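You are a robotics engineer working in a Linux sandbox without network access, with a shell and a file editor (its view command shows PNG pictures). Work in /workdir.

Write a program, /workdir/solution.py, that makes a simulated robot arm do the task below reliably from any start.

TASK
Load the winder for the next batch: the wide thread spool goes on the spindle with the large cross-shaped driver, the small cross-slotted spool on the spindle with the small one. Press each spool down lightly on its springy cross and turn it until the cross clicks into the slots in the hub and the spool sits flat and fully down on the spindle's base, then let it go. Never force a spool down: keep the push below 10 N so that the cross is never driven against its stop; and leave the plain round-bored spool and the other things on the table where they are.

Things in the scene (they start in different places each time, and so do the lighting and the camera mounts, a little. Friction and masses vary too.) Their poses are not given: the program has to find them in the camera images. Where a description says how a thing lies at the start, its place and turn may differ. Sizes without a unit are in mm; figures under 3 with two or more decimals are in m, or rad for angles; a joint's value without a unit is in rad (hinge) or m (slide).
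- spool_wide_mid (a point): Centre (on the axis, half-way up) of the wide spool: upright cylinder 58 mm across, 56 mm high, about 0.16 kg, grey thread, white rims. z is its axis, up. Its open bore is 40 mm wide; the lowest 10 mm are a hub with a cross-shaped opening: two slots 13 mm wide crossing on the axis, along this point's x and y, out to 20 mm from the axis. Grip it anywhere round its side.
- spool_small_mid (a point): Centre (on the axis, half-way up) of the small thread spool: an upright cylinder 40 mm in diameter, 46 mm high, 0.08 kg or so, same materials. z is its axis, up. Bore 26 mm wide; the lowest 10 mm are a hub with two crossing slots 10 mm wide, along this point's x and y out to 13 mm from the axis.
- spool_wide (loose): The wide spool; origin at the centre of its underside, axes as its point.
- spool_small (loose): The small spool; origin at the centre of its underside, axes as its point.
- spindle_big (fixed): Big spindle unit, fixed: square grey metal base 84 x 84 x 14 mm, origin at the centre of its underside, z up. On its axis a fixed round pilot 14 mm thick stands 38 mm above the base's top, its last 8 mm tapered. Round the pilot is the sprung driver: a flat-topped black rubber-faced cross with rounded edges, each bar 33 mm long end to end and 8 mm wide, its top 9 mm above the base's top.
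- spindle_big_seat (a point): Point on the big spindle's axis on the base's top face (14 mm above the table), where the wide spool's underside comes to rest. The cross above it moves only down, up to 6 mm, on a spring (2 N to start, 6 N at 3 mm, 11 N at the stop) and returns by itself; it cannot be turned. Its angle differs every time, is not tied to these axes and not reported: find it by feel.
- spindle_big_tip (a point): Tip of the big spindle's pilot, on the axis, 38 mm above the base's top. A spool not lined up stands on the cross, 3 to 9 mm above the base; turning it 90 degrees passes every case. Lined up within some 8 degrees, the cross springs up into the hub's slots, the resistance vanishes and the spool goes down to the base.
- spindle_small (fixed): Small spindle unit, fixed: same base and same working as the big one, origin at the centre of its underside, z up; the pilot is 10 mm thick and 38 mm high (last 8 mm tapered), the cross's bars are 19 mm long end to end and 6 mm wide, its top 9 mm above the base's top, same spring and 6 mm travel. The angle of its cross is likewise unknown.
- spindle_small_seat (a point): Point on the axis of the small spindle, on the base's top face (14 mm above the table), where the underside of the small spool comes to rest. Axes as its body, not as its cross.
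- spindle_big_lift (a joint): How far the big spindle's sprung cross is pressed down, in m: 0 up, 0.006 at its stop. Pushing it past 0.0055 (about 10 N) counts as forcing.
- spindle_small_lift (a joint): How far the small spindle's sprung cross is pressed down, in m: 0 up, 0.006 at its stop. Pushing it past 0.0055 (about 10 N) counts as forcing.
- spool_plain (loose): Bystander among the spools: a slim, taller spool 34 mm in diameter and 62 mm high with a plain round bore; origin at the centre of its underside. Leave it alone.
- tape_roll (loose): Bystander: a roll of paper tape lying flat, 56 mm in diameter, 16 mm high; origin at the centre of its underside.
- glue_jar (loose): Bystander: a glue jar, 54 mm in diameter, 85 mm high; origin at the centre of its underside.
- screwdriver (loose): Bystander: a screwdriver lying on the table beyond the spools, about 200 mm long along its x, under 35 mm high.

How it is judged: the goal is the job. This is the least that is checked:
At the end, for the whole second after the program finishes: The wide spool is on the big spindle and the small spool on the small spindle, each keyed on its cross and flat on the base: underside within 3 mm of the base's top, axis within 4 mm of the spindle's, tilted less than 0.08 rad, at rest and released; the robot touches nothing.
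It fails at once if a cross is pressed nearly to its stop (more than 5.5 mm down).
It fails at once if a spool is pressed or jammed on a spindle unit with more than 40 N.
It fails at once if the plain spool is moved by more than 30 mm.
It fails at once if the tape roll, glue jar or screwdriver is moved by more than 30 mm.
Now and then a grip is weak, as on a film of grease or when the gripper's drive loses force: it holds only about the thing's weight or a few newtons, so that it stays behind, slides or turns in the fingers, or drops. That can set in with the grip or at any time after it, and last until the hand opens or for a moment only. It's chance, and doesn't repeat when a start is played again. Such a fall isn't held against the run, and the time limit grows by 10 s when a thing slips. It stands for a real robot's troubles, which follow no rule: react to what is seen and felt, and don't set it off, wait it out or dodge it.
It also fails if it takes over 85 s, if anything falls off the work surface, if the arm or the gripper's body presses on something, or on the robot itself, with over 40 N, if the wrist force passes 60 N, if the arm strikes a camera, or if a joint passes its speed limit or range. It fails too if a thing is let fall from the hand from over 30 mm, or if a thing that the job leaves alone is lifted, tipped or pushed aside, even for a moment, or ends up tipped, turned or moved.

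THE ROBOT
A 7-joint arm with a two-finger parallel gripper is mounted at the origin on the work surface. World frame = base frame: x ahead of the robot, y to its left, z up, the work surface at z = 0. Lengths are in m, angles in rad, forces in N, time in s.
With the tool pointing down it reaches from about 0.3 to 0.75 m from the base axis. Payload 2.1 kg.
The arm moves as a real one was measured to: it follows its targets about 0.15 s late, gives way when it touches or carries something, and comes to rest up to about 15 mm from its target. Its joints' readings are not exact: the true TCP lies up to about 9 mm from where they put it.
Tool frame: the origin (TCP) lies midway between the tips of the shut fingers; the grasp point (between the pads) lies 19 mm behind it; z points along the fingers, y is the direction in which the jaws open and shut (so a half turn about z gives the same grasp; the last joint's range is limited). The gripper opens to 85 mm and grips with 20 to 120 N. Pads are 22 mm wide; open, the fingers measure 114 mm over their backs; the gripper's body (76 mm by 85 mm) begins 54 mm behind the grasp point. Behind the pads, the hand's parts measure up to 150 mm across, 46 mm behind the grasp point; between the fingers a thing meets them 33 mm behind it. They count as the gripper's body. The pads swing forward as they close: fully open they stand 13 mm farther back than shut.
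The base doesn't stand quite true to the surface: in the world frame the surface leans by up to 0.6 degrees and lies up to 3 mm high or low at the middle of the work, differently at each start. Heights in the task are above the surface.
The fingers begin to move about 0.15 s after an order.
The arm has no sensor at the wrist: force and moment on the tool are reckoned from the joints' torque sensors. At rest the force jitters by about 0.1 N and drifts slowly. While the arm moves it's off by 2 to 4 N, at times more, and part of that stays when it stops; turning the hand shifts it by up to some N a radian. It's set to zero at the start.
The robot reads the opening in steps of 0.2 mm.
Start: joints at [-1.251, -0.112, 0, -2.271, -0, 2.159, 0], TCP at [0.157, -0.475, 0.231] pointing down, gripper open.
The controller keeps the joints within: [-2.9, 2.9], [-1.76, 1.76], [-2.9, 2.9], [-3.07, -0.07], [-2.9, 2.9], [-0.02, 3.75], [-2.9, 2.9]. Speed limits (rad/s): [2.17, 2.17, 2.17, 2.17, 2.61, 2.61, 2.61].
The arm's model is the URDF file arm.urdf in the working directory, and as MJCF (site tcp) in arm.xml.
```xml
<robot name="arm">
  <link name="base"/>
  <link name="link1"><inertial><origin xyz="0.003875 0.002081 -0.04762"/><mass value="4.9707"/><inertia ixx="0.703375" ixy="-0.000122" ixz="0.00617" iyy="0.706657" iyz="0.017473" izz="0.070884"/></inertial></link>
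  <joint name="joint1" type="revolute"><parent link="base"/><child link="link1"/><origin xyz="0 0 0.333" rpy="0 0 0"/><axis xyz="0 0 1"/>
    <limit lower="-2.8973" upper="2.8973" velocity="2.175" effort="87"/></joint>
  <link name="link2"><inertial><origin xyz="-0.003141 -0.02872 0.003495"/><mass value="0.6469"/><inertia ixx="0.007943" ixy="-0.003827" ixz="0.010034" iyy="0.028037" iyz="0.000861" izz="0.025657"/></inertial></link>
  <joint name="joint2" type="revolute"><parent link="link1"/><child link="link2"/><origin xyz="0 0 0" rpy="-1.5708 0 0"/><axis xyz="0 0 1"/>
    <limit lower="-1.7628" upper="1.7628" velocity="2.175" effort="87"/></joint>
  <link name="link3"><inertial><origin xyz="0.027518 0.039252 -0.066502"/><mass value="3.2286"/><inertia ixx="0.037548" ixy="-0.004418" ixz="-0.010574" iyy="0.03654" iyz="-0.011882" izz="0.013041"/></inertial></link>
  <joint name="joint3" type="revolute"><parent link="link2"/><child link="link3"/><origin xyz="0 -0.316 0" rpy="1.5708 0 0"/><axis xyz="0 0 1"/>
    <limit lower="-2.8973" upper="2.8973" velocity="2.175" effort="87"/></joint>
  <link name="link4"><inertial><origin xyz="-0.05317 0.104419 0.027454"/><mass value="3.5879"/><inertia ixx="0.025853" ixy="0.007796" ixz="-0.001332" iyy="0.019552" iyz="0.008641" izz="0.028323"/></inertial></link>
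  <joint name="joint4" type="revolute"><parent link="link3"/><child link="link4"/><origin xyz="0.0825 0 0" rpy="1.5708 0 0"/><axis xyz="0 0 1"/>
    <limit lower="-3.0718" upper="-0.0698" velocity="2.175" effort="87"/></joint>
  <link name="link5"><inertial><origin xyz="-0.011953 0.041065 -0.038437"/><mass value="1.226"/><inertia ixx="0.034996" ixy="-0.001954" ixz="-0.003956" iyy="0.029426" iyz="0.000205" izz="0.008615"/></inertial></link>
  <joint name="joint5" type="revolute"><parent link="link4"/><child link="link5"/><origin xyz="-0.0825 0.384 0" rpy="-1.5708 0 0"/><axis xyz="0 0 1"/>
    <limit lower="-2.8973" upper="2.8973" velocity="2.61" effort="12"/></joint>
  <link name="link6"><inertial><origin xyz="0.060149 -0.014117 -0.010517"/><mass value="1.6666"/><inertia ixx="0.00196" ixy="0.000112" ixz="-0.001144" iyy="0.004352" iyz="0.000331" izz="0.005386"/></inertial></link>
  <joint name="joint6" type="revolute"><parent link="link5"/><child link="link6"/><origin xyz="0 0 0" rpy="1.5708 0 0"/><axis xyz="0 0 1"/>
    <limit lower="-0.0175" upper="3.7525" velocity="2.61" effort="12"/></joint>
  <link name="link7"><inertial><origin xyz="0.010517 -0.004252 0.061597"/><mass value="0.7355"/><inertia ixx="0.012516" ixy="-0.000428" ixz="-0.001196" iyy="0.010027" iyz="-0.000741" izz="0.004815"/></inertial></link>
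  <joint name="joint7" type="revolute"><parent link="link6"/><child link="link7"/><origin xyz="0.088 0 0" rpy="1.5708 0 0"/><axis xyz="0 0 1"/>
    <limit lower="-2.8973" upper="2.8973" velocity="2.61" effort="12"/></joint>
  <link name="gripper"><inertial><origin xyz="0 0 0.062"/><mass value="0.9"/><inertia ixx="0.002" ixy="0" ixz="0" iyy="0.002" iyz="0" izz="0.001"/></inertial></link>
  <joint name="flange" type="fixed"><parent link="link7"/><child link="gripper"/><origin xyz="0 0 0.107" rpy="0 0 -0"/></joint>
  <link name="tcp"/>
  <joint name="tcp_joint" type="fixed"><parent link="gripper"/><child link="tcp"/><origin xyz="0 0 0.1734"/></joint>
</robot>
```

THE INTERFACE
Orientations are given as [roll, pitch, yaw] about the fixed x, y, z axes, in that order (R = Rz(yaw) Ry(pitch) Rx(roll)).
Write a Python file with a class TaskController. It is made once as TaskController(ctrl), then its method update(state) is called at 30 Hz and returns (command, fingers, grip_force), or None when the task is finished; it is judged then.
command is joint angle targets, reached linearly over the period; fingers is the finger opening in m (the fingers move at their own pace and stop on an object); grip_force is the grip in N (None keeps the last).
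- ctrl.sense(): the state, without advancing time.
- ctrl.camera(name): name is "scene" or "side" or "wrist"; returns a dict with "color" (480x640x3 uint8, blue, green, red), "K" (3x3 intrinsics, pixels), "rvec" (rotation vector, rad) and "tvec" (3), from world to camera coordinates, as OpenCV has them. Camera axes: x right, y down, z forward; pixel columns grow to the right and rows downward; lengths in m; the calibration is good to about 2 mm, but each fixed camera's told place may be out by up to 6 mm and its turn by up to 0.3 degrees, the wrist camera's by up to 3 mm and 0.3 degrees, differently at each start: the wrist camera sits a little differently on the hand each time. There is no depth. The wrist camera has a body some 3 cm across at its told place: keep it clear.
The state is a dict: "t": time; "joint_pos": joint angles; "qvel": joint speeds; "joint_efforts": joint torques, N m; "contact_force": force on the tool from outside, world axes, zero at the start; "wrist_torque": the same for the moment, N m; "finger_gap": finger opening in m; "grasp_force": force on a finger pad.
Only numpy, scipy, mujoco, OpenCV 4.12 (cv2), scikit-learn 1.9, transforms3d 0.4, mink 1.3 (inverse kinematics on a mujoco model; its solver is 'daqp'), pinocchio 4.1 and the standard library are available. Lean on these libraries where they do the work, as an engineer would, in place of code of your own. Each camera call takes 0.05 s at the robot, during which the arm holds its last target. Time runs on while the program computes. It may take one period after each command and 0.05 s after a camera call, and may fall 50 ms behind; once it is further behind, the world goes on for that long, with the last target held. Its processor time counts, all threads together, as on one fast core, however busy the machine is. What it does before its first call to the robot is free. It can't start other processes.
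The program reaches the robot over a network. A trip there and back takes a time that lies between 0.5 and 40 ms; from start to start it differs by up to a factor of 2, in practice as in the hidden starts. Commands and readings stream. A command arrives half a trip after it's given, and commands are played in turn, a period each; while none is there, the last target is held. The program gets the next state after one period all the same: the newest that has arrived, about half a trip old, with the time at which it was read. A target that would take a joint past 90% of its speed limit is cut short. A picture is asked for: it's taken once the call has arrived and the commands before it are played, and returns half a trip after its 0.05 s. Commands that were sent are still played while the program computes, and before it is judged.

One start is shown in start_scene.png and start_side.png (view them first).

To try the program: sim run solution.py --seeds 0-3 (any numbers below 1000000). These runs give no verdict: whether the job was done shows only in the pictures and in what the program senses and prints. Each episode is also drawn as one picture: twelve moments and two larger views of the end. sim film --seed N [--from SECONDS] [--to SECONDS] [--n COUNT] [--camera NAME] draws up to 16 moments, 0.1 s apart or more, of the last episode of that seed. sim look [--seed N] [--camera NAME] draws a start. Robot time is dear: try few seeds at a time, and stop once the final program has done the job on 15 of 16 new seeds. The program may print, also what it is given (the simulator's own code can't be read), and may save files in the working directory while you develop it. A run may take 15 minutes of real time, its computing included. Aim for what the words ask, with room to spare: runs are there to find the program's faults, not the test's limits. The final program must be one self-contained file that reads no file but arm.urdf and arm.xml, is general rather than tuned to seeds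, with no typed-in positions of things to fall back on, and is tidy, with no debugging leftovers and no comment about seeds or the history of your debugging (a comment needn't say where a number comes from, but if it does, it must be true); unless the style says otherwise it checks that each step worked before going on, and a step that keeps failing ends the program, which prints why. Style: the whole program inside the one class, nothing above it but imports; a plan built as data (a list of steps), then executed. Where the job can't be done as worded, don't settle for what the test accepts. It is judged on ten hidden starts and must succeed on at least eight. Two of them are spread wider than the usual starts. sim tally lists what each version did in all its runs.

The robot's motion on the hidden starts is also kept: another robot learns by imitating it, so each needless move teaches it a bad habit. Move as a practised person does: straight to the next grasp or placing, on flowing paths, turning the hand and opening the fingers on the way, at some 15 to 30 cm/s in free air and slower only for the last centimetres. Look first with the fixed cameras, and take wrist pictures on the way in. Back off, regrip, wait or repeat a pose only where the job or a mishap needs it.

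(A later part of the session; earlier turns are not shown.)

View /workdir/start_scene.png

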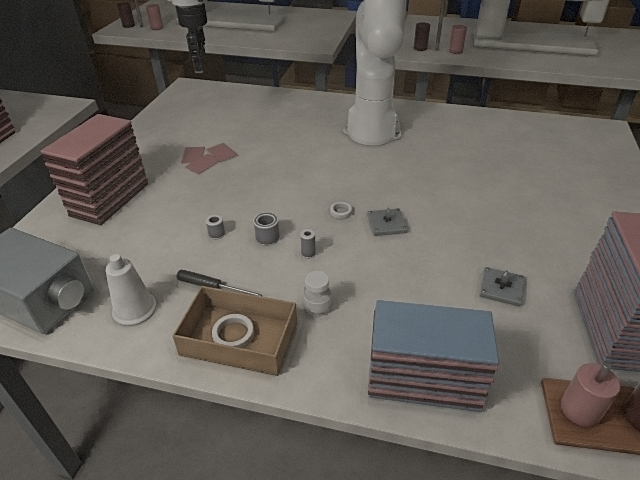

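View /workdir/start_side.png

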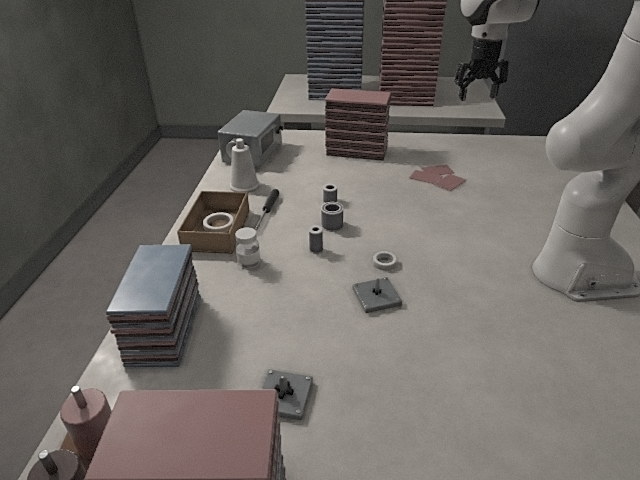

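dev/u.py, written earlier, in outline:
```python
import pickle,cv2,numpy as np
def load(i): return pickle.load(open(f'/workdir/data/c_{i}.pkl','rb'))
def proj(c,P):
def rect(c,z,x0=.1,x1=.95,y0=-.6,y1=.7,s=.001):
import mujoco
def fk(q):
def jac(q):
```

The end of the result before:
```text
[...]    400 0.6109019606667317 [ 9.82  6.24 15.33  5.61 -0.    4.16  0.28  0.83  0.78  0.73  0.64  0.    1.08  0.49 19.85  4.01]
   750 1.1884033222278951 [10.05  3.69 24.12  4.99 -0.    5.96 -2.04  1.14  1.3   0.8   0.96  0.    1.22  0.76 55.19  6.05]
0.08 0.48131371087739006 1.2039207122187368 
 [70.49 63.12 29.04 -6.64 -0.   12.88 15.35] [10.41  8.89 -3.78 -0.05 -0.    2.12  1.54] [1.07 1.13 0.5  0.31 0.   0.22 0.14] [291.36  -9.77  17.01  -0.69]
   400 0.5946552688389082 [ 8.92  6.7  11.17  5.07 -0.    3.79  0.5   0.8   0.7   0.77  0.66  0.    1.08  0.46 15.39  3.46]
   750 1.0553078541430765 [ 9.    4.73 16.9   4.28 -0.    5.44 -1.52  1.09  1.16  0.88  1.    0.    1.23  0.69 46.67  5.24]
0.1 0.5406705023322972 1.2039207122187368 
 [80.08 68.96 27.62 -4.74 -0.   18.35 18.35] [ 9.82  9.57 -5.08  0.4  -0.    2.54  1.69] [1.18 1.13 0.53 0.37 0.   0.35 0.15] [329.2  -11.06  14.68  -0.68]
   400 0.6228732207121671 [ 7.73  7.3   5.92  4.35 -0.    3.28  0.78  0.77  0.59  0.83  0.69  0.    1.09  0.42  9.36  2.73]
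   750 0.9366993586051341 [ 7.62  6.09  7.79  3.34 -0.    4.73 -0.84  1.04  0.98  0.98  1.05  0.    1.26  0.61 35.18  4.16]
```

```bash
cd /workdir/dev; cat > fit2.py <<'E'
from u import *
import sys
np.set_printoptions(precision=3,suppress=True,linewidth=160)
L,P=pickle.load(open('../data/exp1.pkl','rb'))
A={k:np.array([l[k] for l in L]) for k in L[0]}
t=A['t'];q=A['joint_pos'];h=1/180
# command timeline
ct=[];cq=[]
for i in range(len(t)):
    t0=t[i] if i==len(t)-1 or t[i+1]-t[i]<.05 else t[i+1]-1/30
    ct+= [t0+1e-5,t0+1/30];cq+=[A['cmd'][max(i-1,0)],A['cmd'][i]]
ct=np.maximum.accumulate(ct);cq=np.array(cq)
T=np.arange(t[0],t[-1],h);Q=np.array([np.interp(T,t,q[:,j]) for j in range(7)]).T;V=np.gradient(Q,h,axis=0)
Ms=[];Jp=[];Jr=[];Cs=[];M.opt.gravity[:]=0
for a,b in zip(Q,V):
    J=jac(a);D.qvel[:]=b;mujoco.mj_forward(M,D);m=np.zeros((7,7))
    for j in range(7): mujoco.mj_mulM(M,D,m[j],np.eye(7)[j])
    Ms.append(m);Jp.append(J[:3].T@J[:3]);Jr.append(J[3:].T@J[3:]);Cs.append(D.qfrc_bias.copy())
def sim(X):
    B=len(X);Kq,Dq,F=X[:,:7],X[:,7:14],X[:,14:21];kx,kr,dx,dr,dl=X[:,21:26].T
    U=np.stack([np.array([np.interp(T-d,ct,cq[:,j]) for j in range(7)]).T for d in dl],1)
    x=np.tile(Q[0],(B,1));v=np.zeros((B,7));f=np.zeros((B,7));out=np.zeros((len(T),B,7));I=np.eye(7)
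    for k in range(len(T)):
        out[k]=x;e=U[k]-x
        tau=Kq*e+kx[:,None]*(e@Jp[k])+kr[:,None]*(e@Jr[k])-Cs[k]
        W=np.linalg.inv(Ms[k]+h*(Dq[:,:,None]*I+dx[:,None,None]*Jp[k]+dr[:,None,None]*Jr[k]))
        v=np.einsum('bij,bj->bi',W,v@Ms[k]+h*(tau+f))
        for it in range(4):
            for j in range(7):
                n=np.clip(f[:,j]-v[:,j]/(h*W[:,j,j]),-F[:,j],F[:,j]);v+=W[:,:,j]*(h*(n-f[:,j]))[:,None];f[:,j]=n
        x=x+h*v
    return (out-Q[:,None])[::6].transpose(1,0,2).reshape(B,-1)
x0=np.r_[40,30,50,25,35,25,10,4,6,5,5,3,2,1,.7,.7,.7,.6,.5,.6,.3,400,15,37,2,.05];x=np.log(x0)
for it in range(7):
    R=sim(np.exp(np.vstack([x,x+.02*np.eye(26)])));J=(R[1:]-R[0]).T/.02;lam=.02
    print(np.std(R[0].reshape(-1,7),axis=0)*1e3,'\n',np.exp(x),flush=True)
    x=x-np.linalg.solve(J.T@J+lam**2*np.eye(26),J.T@R[0]+lam**2*(x-np.log(x0))).clip(-.5,.5)
E
time python fit2.py
```

```text
[ 6.262  3.365  6.943  2.873  0.717  7.936 13.347] 
 [ 40.    30.    50.    25.    35.    25.    10.     4.     6.     5.     5.     3.     2.     1.     0.7    0.7    0.7    0.6    0.5    0.6    0.3  400.
  15.    37.     2.     0.05]
[3.092 2.467 4.327 2.718 0.862 2.794 4.703] 
 [ 65.949  32.525  30.327  18.253  32.15   29.915   6.065   6.595   6.143   4.229   3.213   2.293   3.297   0.607   1.154   1.154   1.154   0.534   0.824
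   0.967   0.26  614.502  17.326  40.888   2.459   0.072]
[1.18  2.506 2.287 2.872 0.399 2.177 1.263] 
 [ 55.367  25.703  50.     30.094  53.007  23.6     5.609   7.208   5.539   6.49    4.233   3.031   3.154   0.763   1.233   1.417   1.167   0.543   1.136
   0.89    0.272 740.947  13.598  46.961   1.877   0.076]
[0.883 2.405 1.429 2.697 0.001 1.654 0.958] 
 [ 68.315  28.771  49.345  33.528  39.282  23.84    7.767   9.252   6.172   3.937   4.176   3.054   3.332   0.874   1.231   1.4     1.146   0.562   1.486
   0.888   0.295 688.275  12.627  40.862   1.841   0.075]
[0.675 2.321 0.987 2.694 0.967 1.619 0.942] 
 [ 52.581  36.226  40.389  27.837  35.     24.839   7.611   7.339   6.679   3.762   3.777   3.      3.401   0.91    0.923   1.325   0.862   0.543   0.901
   0.858   0.287 598.96   11.501  35.459   1.713   0.072]
[0.681 2.332 0.875 2.581 0.26  1.648 0.561] 
 [ 48.052  34.796  32.003  28.223  57.705  24.732   7.412   6.511   6.586   3.96    3.787   3.037   3.324   0.905   0.819   1.341   0.759   0.539   1.047
   0.866   0.276 612.051  11.121  36.373   1.616   0.073]
[0.698 2.304 0.904 2.563 0.001 1.61  0.549] 
 [ 46.744  35.763  34.29   28.198  37.585  25.336   7.221   6.438   6.765   3.943   3.81    3.038   3.391   0.892   0.835   1.347   0.778   0.55    1.242
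   0.883   0.283 608.454  11.616  35.231   1.661   0.074]

real	0m12.945s
user	0m13.062s
sys	0m0.091s
```

```bash
cd /workdir/dev; python - <<'E'
from u import *
out=[]
for i in range(8):
    d=load(i);c=d['wrist'];p,R=fk(d['state']['joint_pos']);row=[]
    for s,(u0,u1) in ((1,(200,290)),(-1,(480,570))):
        im=cv2.resize(c['color'][300:410,u0:u1],None,fx=5,fy=5,interpolation=cv2.INTER_CUBIC);im=(255*(im/160).clip(0,1)**.6).astype(np.uint8)
        P=np.array([[-.011,s*.0427,-.05],[-.011,s*.0427,-.013],[.011,s*.0427,-.013],[.011,s*.0427,-.05]])@R.T+p
        cv2.polylines(im,[((proj(c,P)-[u0,300]+.5)*5).astype(np.int32)],False,(0,255,0));row.append(im)
    out.append(np.hstack(row))
cv2.imwrite('../pics/a.png',np.vstack([np.hstack(out[i:i+2]) for i in (0,2,4)]))
E
```

View /workdir/pics/a.png

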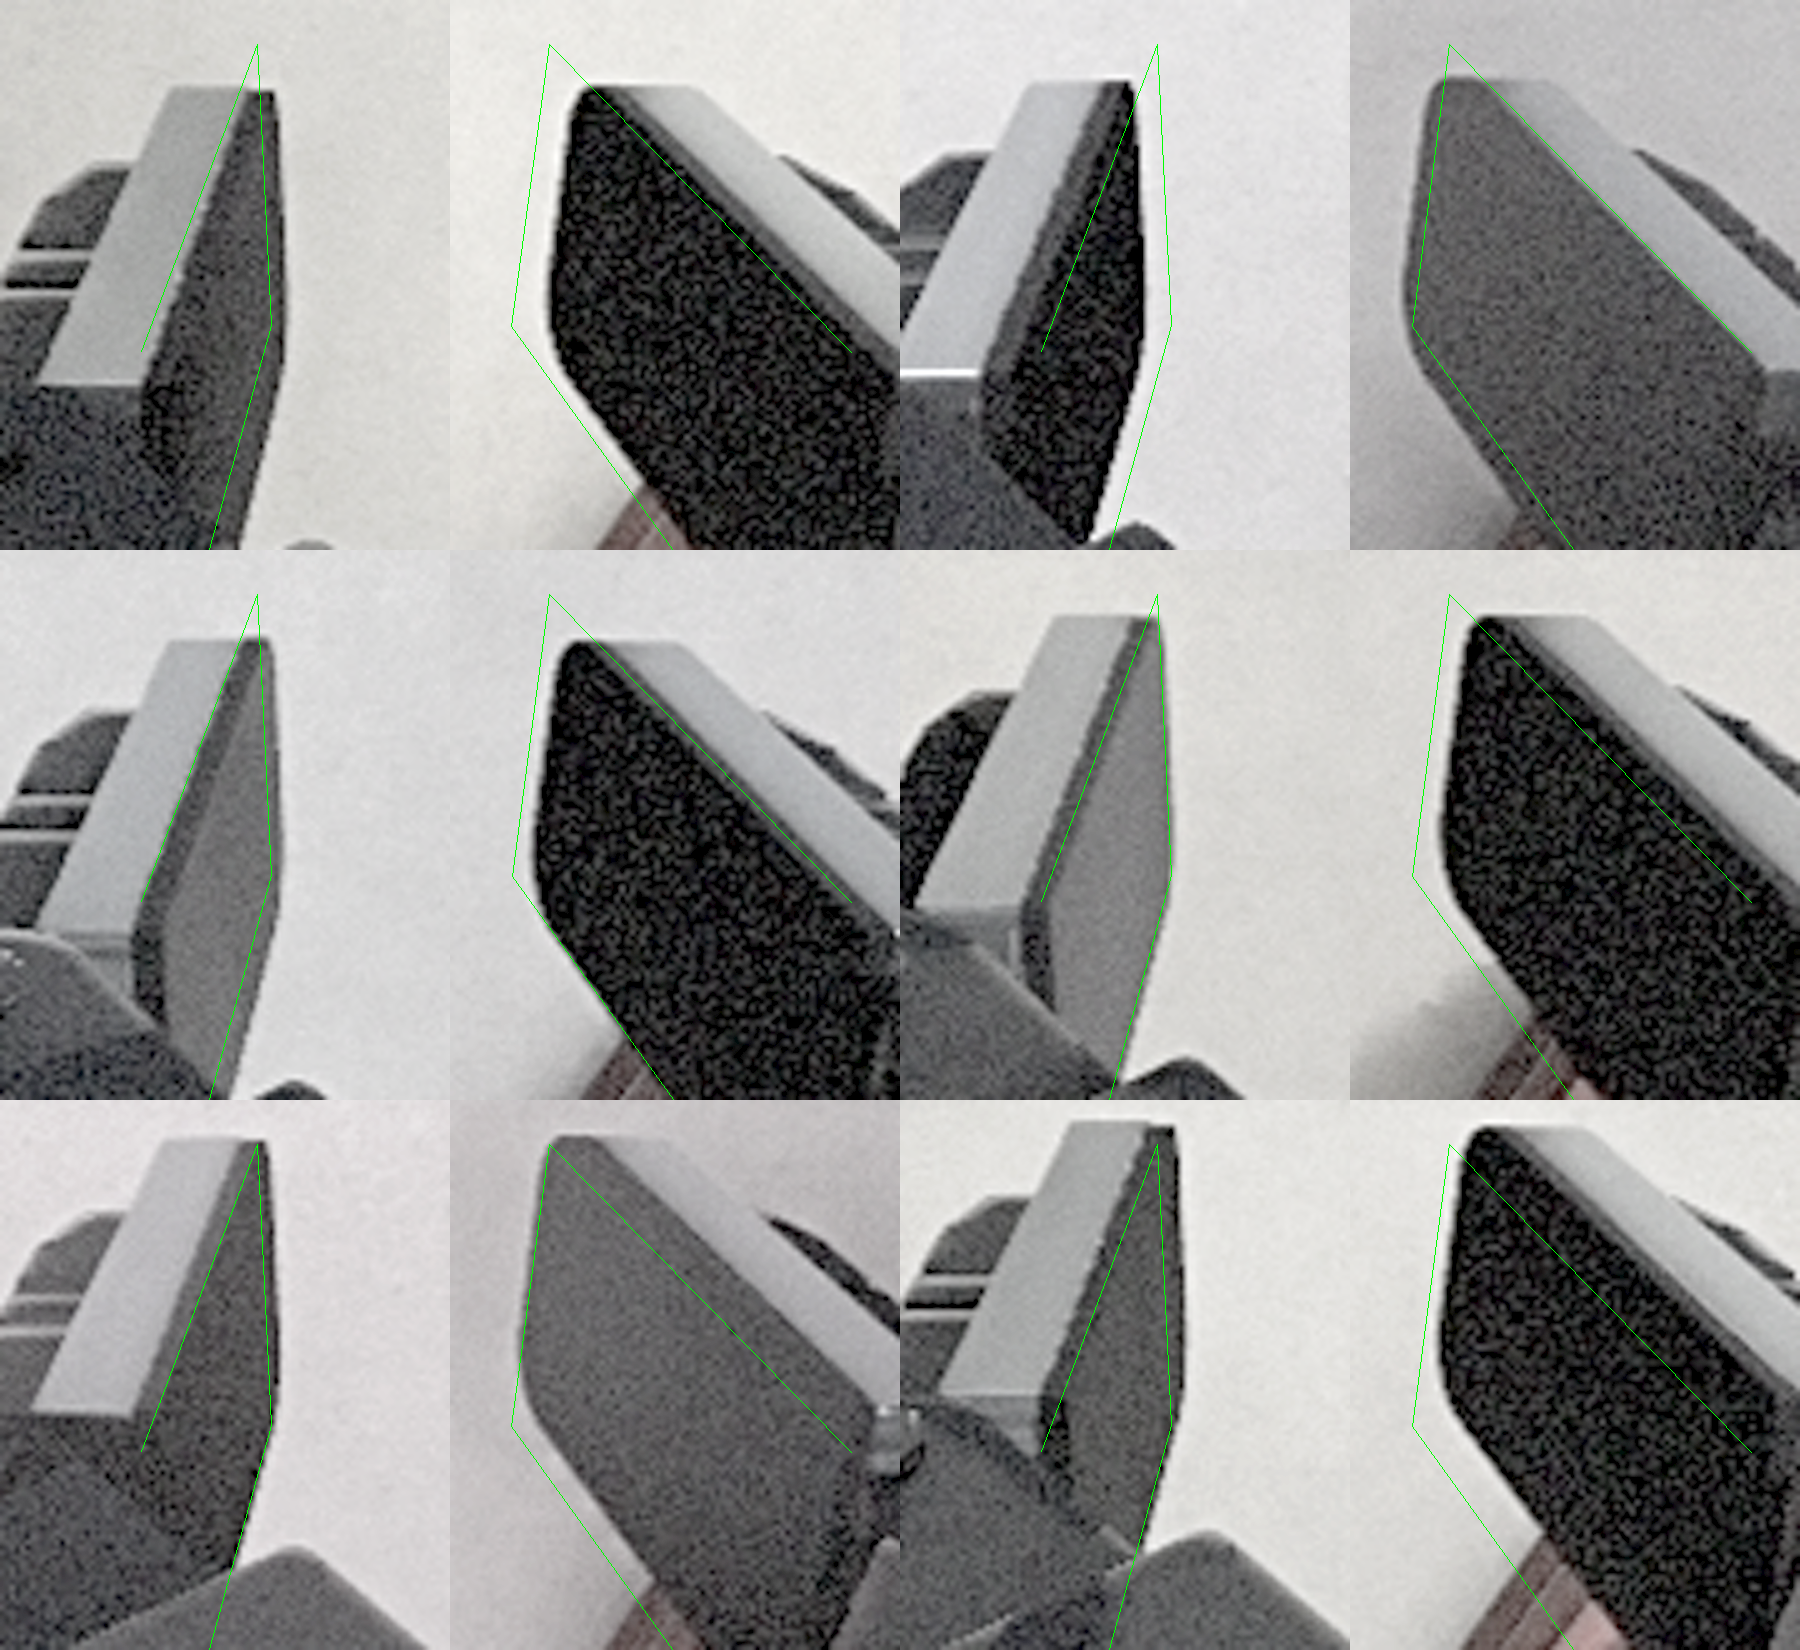

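```bash
cd /workdir/dev; cat > geo.py <<'E'
from u import *
from scipy.optimize import least_squares
np.set_printoptions(precision=2,suppress=True,linewidth=160)
L,P=pickle.load(open('../data/exp1.pkl','rb'))
def prof(c,X,N,reach):
    g=cv2.GaussianBlur(cv2.cvtColor(c['color'],cv2.COLOR_BGR2GRAY).astype(np.float32),(0,0),.7)
    uv=proj(c,X);n=proj(c,X+1e-4*N)-uv
    t=proj(c,X+1e-4*np.cross([0,0,1],N))-uv;m=np.c_[t[:,1],-t[:,0]];m*=np.sign((m*n).sum(1))[:,None]/np.linalg.norm(m,axis=1)[:,None]
    s=np.arange(-reach,reach+.1,.25);G=(uv[:,None]+m[:,None]*s[:,None]).astype(np.float32)
    return uv,m,s,np.gradient(cv2.remap(g,G[...,0],G[...,1],cv2.INTER_CUBIC),axis=1)*4
def run(ids,model,x,sc,reaches):
    for reach in reaches:
        obs=[]
        for i in ids:
            X,N,pol=model(x,P[i]);uv,m,s,g=prof(P[i],X,N,reach);g=np.where(pol[:,None]==0,abs(g),g*pol[:,None])*np.exp(-.5*(s/reach)**2)*(pol[:,None]!=9)
            k=g.argmax(1);ok=(g.max(1)>3)&(k>0)&(k<len(s)-1)&(uv[:,0]<630)&(uv[:,0]>10);obs.append((uv+m*s[k,None],m,ok))
        f=lambda x:[((proj(P[i],model(x,P[i])[0])-o[0])*o[1]).sum(1)[o[2]] for i,o in zip(ids,obs)]
        x0=x.copy();x=least_squares(lambda x:np.r_[np.concatenate(f(x)),(x-x0)*sc],x,loss='cauchy',f_scale=.5,x_scale=.001).x
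    print(x*1e3,[round(float(np.median(abs(r))),2) for r in f(x)])
    for i in ids:
        im=cv2.resize(P[i]['color'],None,fx=4,fy=4,interpolation=cv2.INTER_CUBIC);X,_,pol=model(x,P[i]);uv=(proj(P[i],X[pol!=9])+.5)*4
        for a in uv: cv2.circle(im,tuple(a.astype(int)),1,(0,0,255),-1)
        c=uv.mean(0);ims.append(cv2.convertScaleAbs(cv2.getRectSubPix(im,(640,640),tuple(c)),alpha=1.5))
    return x
a=np.arange(64)*np.pi/32;U=np.c_[np.cos(a),np.sin(a),0*a];ims=[]
def sp(pols,h):
    def f(x,c):
        cam=-cv2.Rodrigues(c['rvec'])[0].T@c['tvec'];d=(cam-x[:3])*[1,1,0];near=U@d/np.linalg.norm(d)
        X=[x[:3]+U*r for r in x[3:3+len(pols)]]+[x[:3]+U*x[-1]-[0,0,h]]
        pol=[np.where(near>0,1,9)]+[np.full(64,p) for p in pols[1:]]+[np.where(near>.6,1,9)]
        return np.vstack(X),np.tile(U,(len(X),1)),np.concatenate(pol)
    return f
run([4,5,6,7,2],sp([1,-1,1,-1],.056),np.array([.471,-.129,.056,.02,.0224,.0267,.029,.029]),10,[3,3,3,3,2,2])
run([1,2,3,5,6],sp([1,-1],.046),np.array([.4375,-.248,.046,.0127,.0205,.02]),10,[8,5,3,3,2,2])
def bs(x,c):
    cam=-cv2.Rodrigues(c['rvec'])[0].T@c['tvec'];X=[];N=[];pol=[]
    for k in range(4):
        t=x[3]+k*np.pi/2;n=np.array([np.cos(t),np.sin(t),0]);m=np.array([-n[1],n[0],0])
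        low=(cam-x[:3])@n>.042
        X+=[x[:3]+n*x[4]+np.linspace(-.036,.036,16)[:,None]*m-[0,0,.013 if low else .001],x[:3]+(n+m)*x[5]+U[::4]*x[6]+[0,0,x[7]]];N+=[np.tile(n,(16,1)),U[::4]]
    return np.vstack(X),np.vstack(N),np.zeros(128)
run([9,10,11,13],bs,np.array([.6075,.1725,.014,-.48,.042,.0345,.004,.001]),10,[10,6,4,3,3,2,2])
run([12,13,14,15],bs,np.array([.483,.346,.014,.23,.042,.0345,.004,.001]),10,[10,6,4,3,3,2,2])
cv2.imwrite('../pics/a.png',np.vstack([np.hstack([ims[i] for i in r]) for r in ((1,3,7),(10,11,13),(15,16,17))]))
E
python geo.py
```

View /workdir/pics/a.png

```text
[ 471.4  -128.71   55.46   18.6    22.88   26.57   28.72   30.24] [0.67, 0.91, 0.76, 0.82, 0.96]
[ 437.56 -248.06   43.21   11.29   20.8    12.13] [0.64, 0.69, 0.76, 0.47, 0.75]
[ 609.    173.89   14.63 -498.27   41.2    33.63    5.78   -2.46] [0.57, 0.6, 0.34, 0.54]
[483.05 341.82  20.07 220.98  41.31  32.22   4.7    5.75] [0.23, 0.31, 1.21, 0.38]
```

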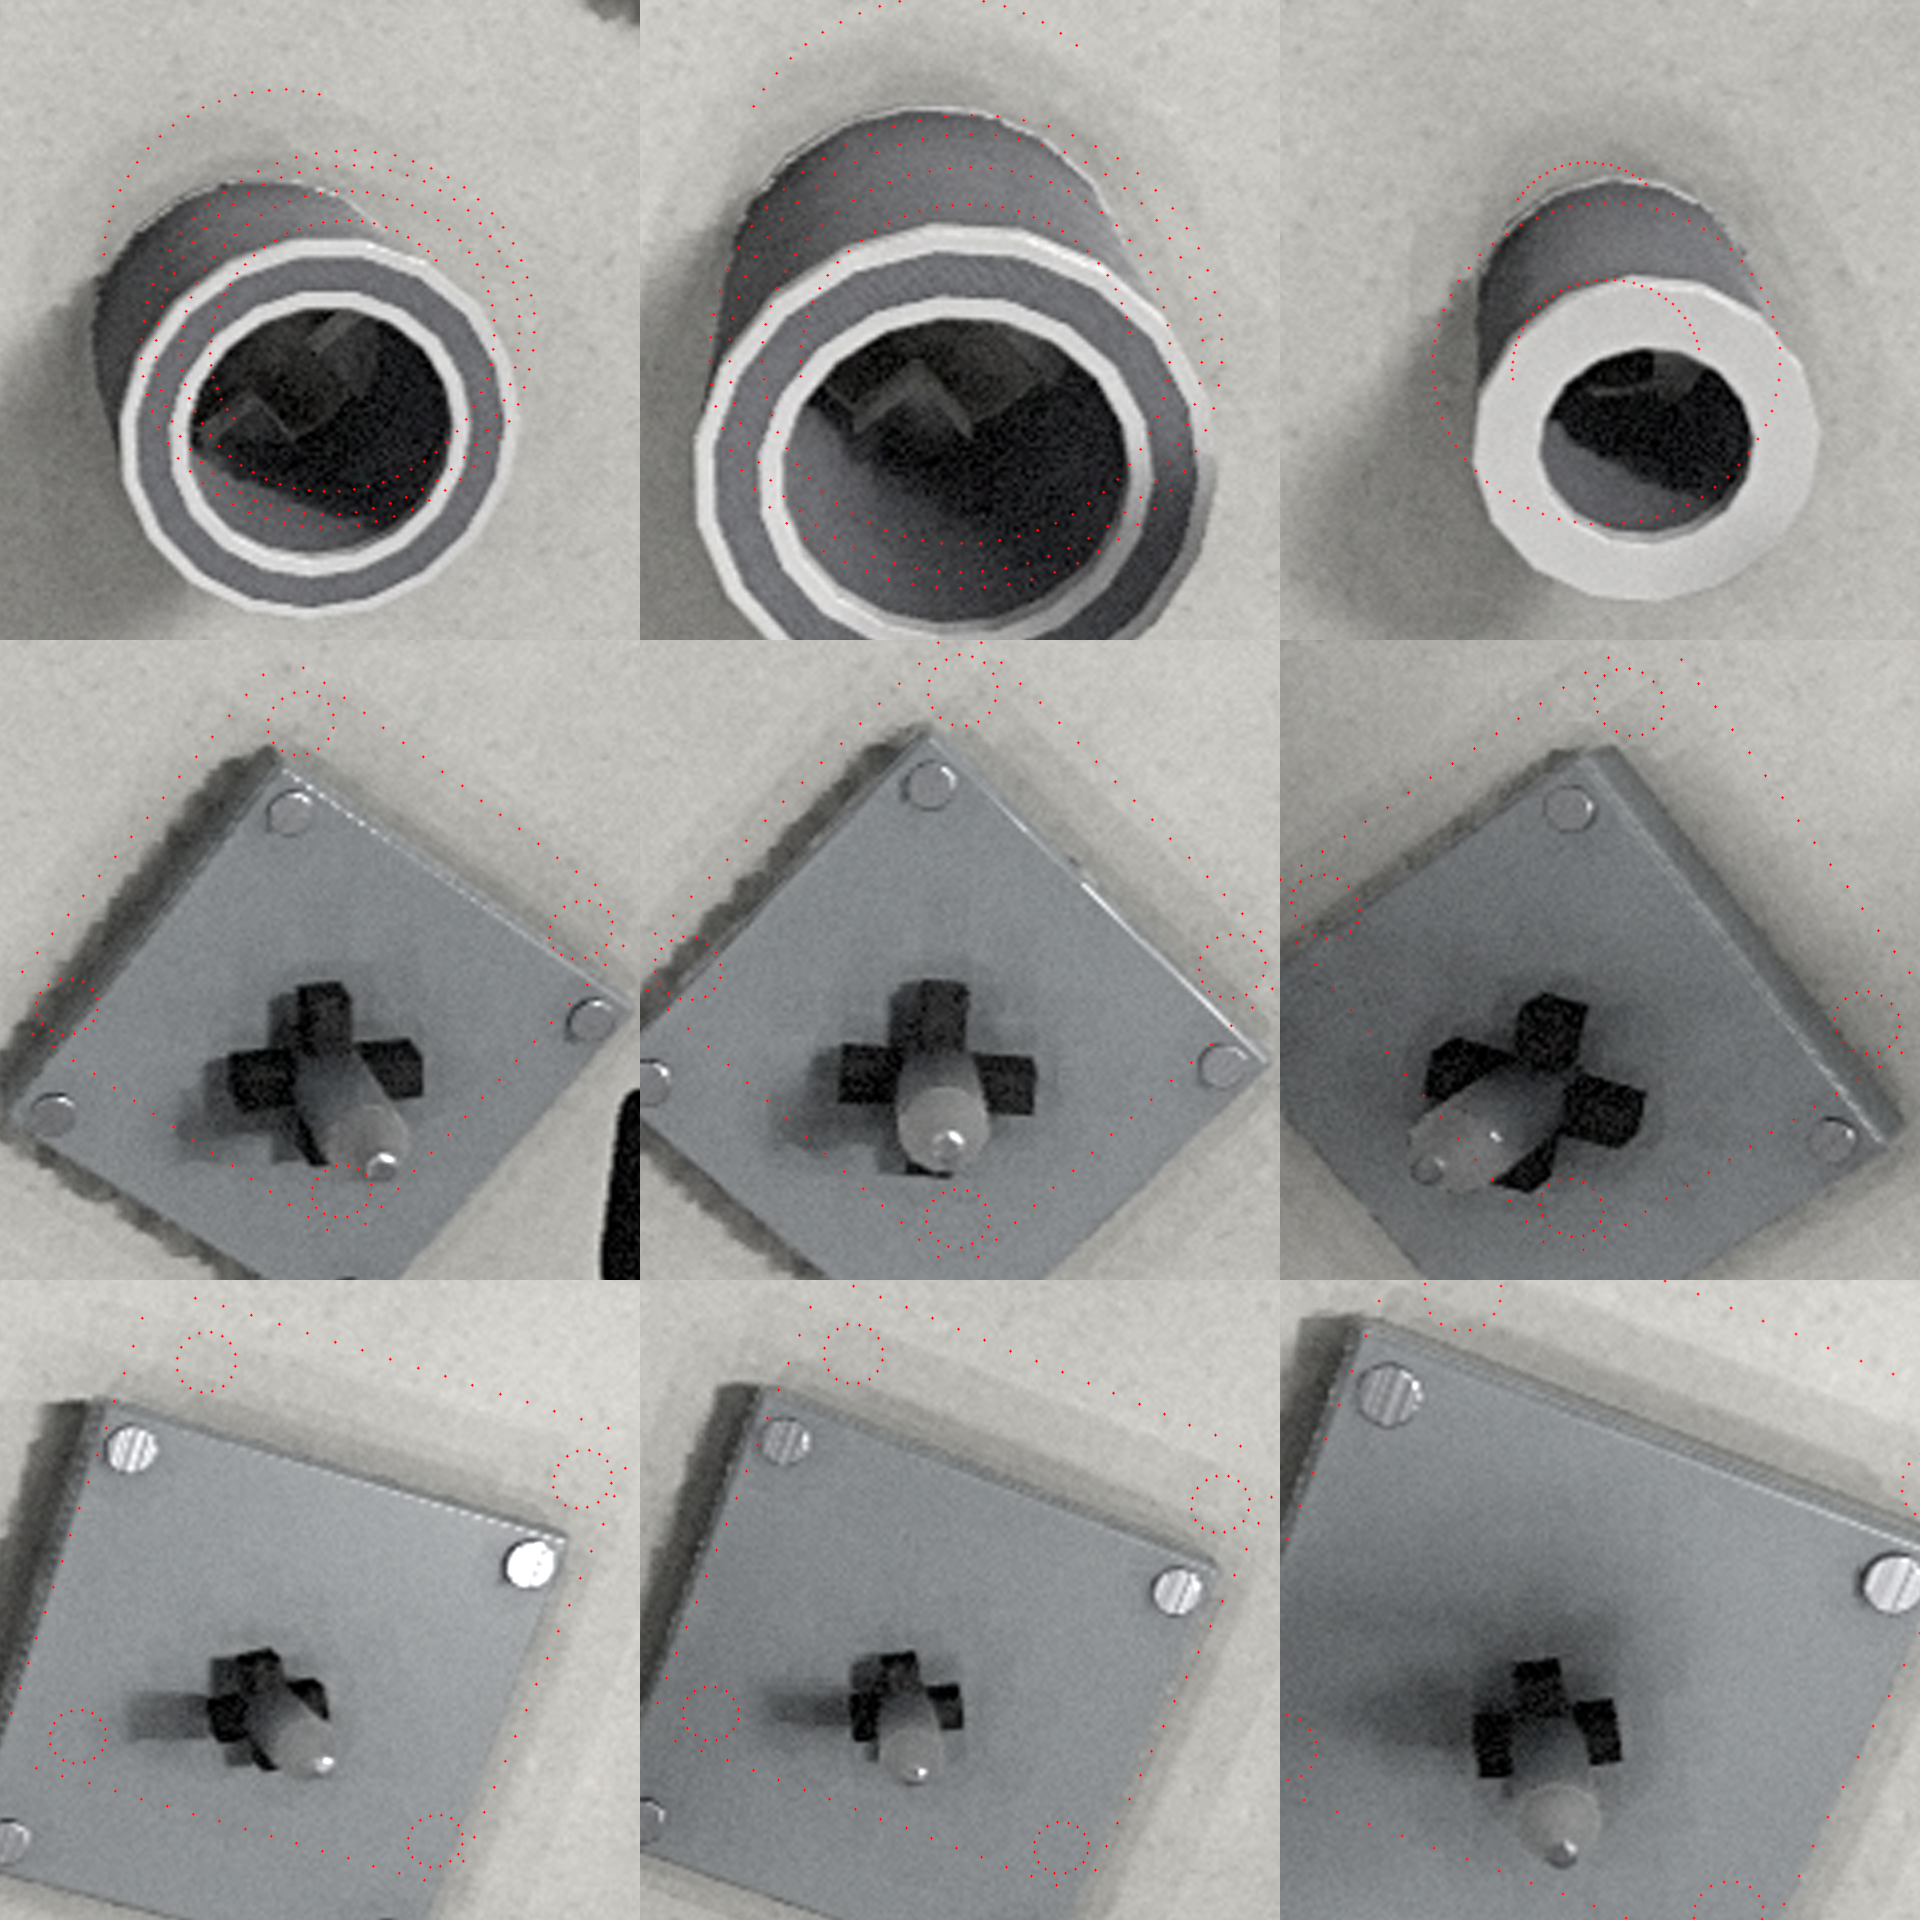

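```bash
cd /workdir/dev; sed -i 's/\[.471,-.129,/[.484,-.133,/; s/\[.4375,-.248,/[.4473,-.2482,/; s/\[.6075,.1725,/[.627,.177,/; s/\[.483,.346,/[.504,.346,/; s/\[10,6,4,3,3,2,2\]/[5,4,4,3,3,2,2]/' geo.py; python geo.py
```

View /workdir/pics/a.png

```text
[ 484.44 -135.23   53.76   19.53   22.34   27.45   29.84   29.17] [0.76, 0.25, 0.97, 1.04, 1.03]
[ 447.89 -250.55   43.3    12.33   20.78   19.18] [0.74, 0.27, 1.0, 1.16, 0.96]
[ 627.94  176.53   18.   -470.06   40.36   36.55    4.28   -2.44] [0.32, 0.66, 0.74, 0.42]
[502.39 344.32  23.66 239.5   40.51  35.34   3.58  -4.45] [0.9, 0.22, 0.81, 0.66]
```

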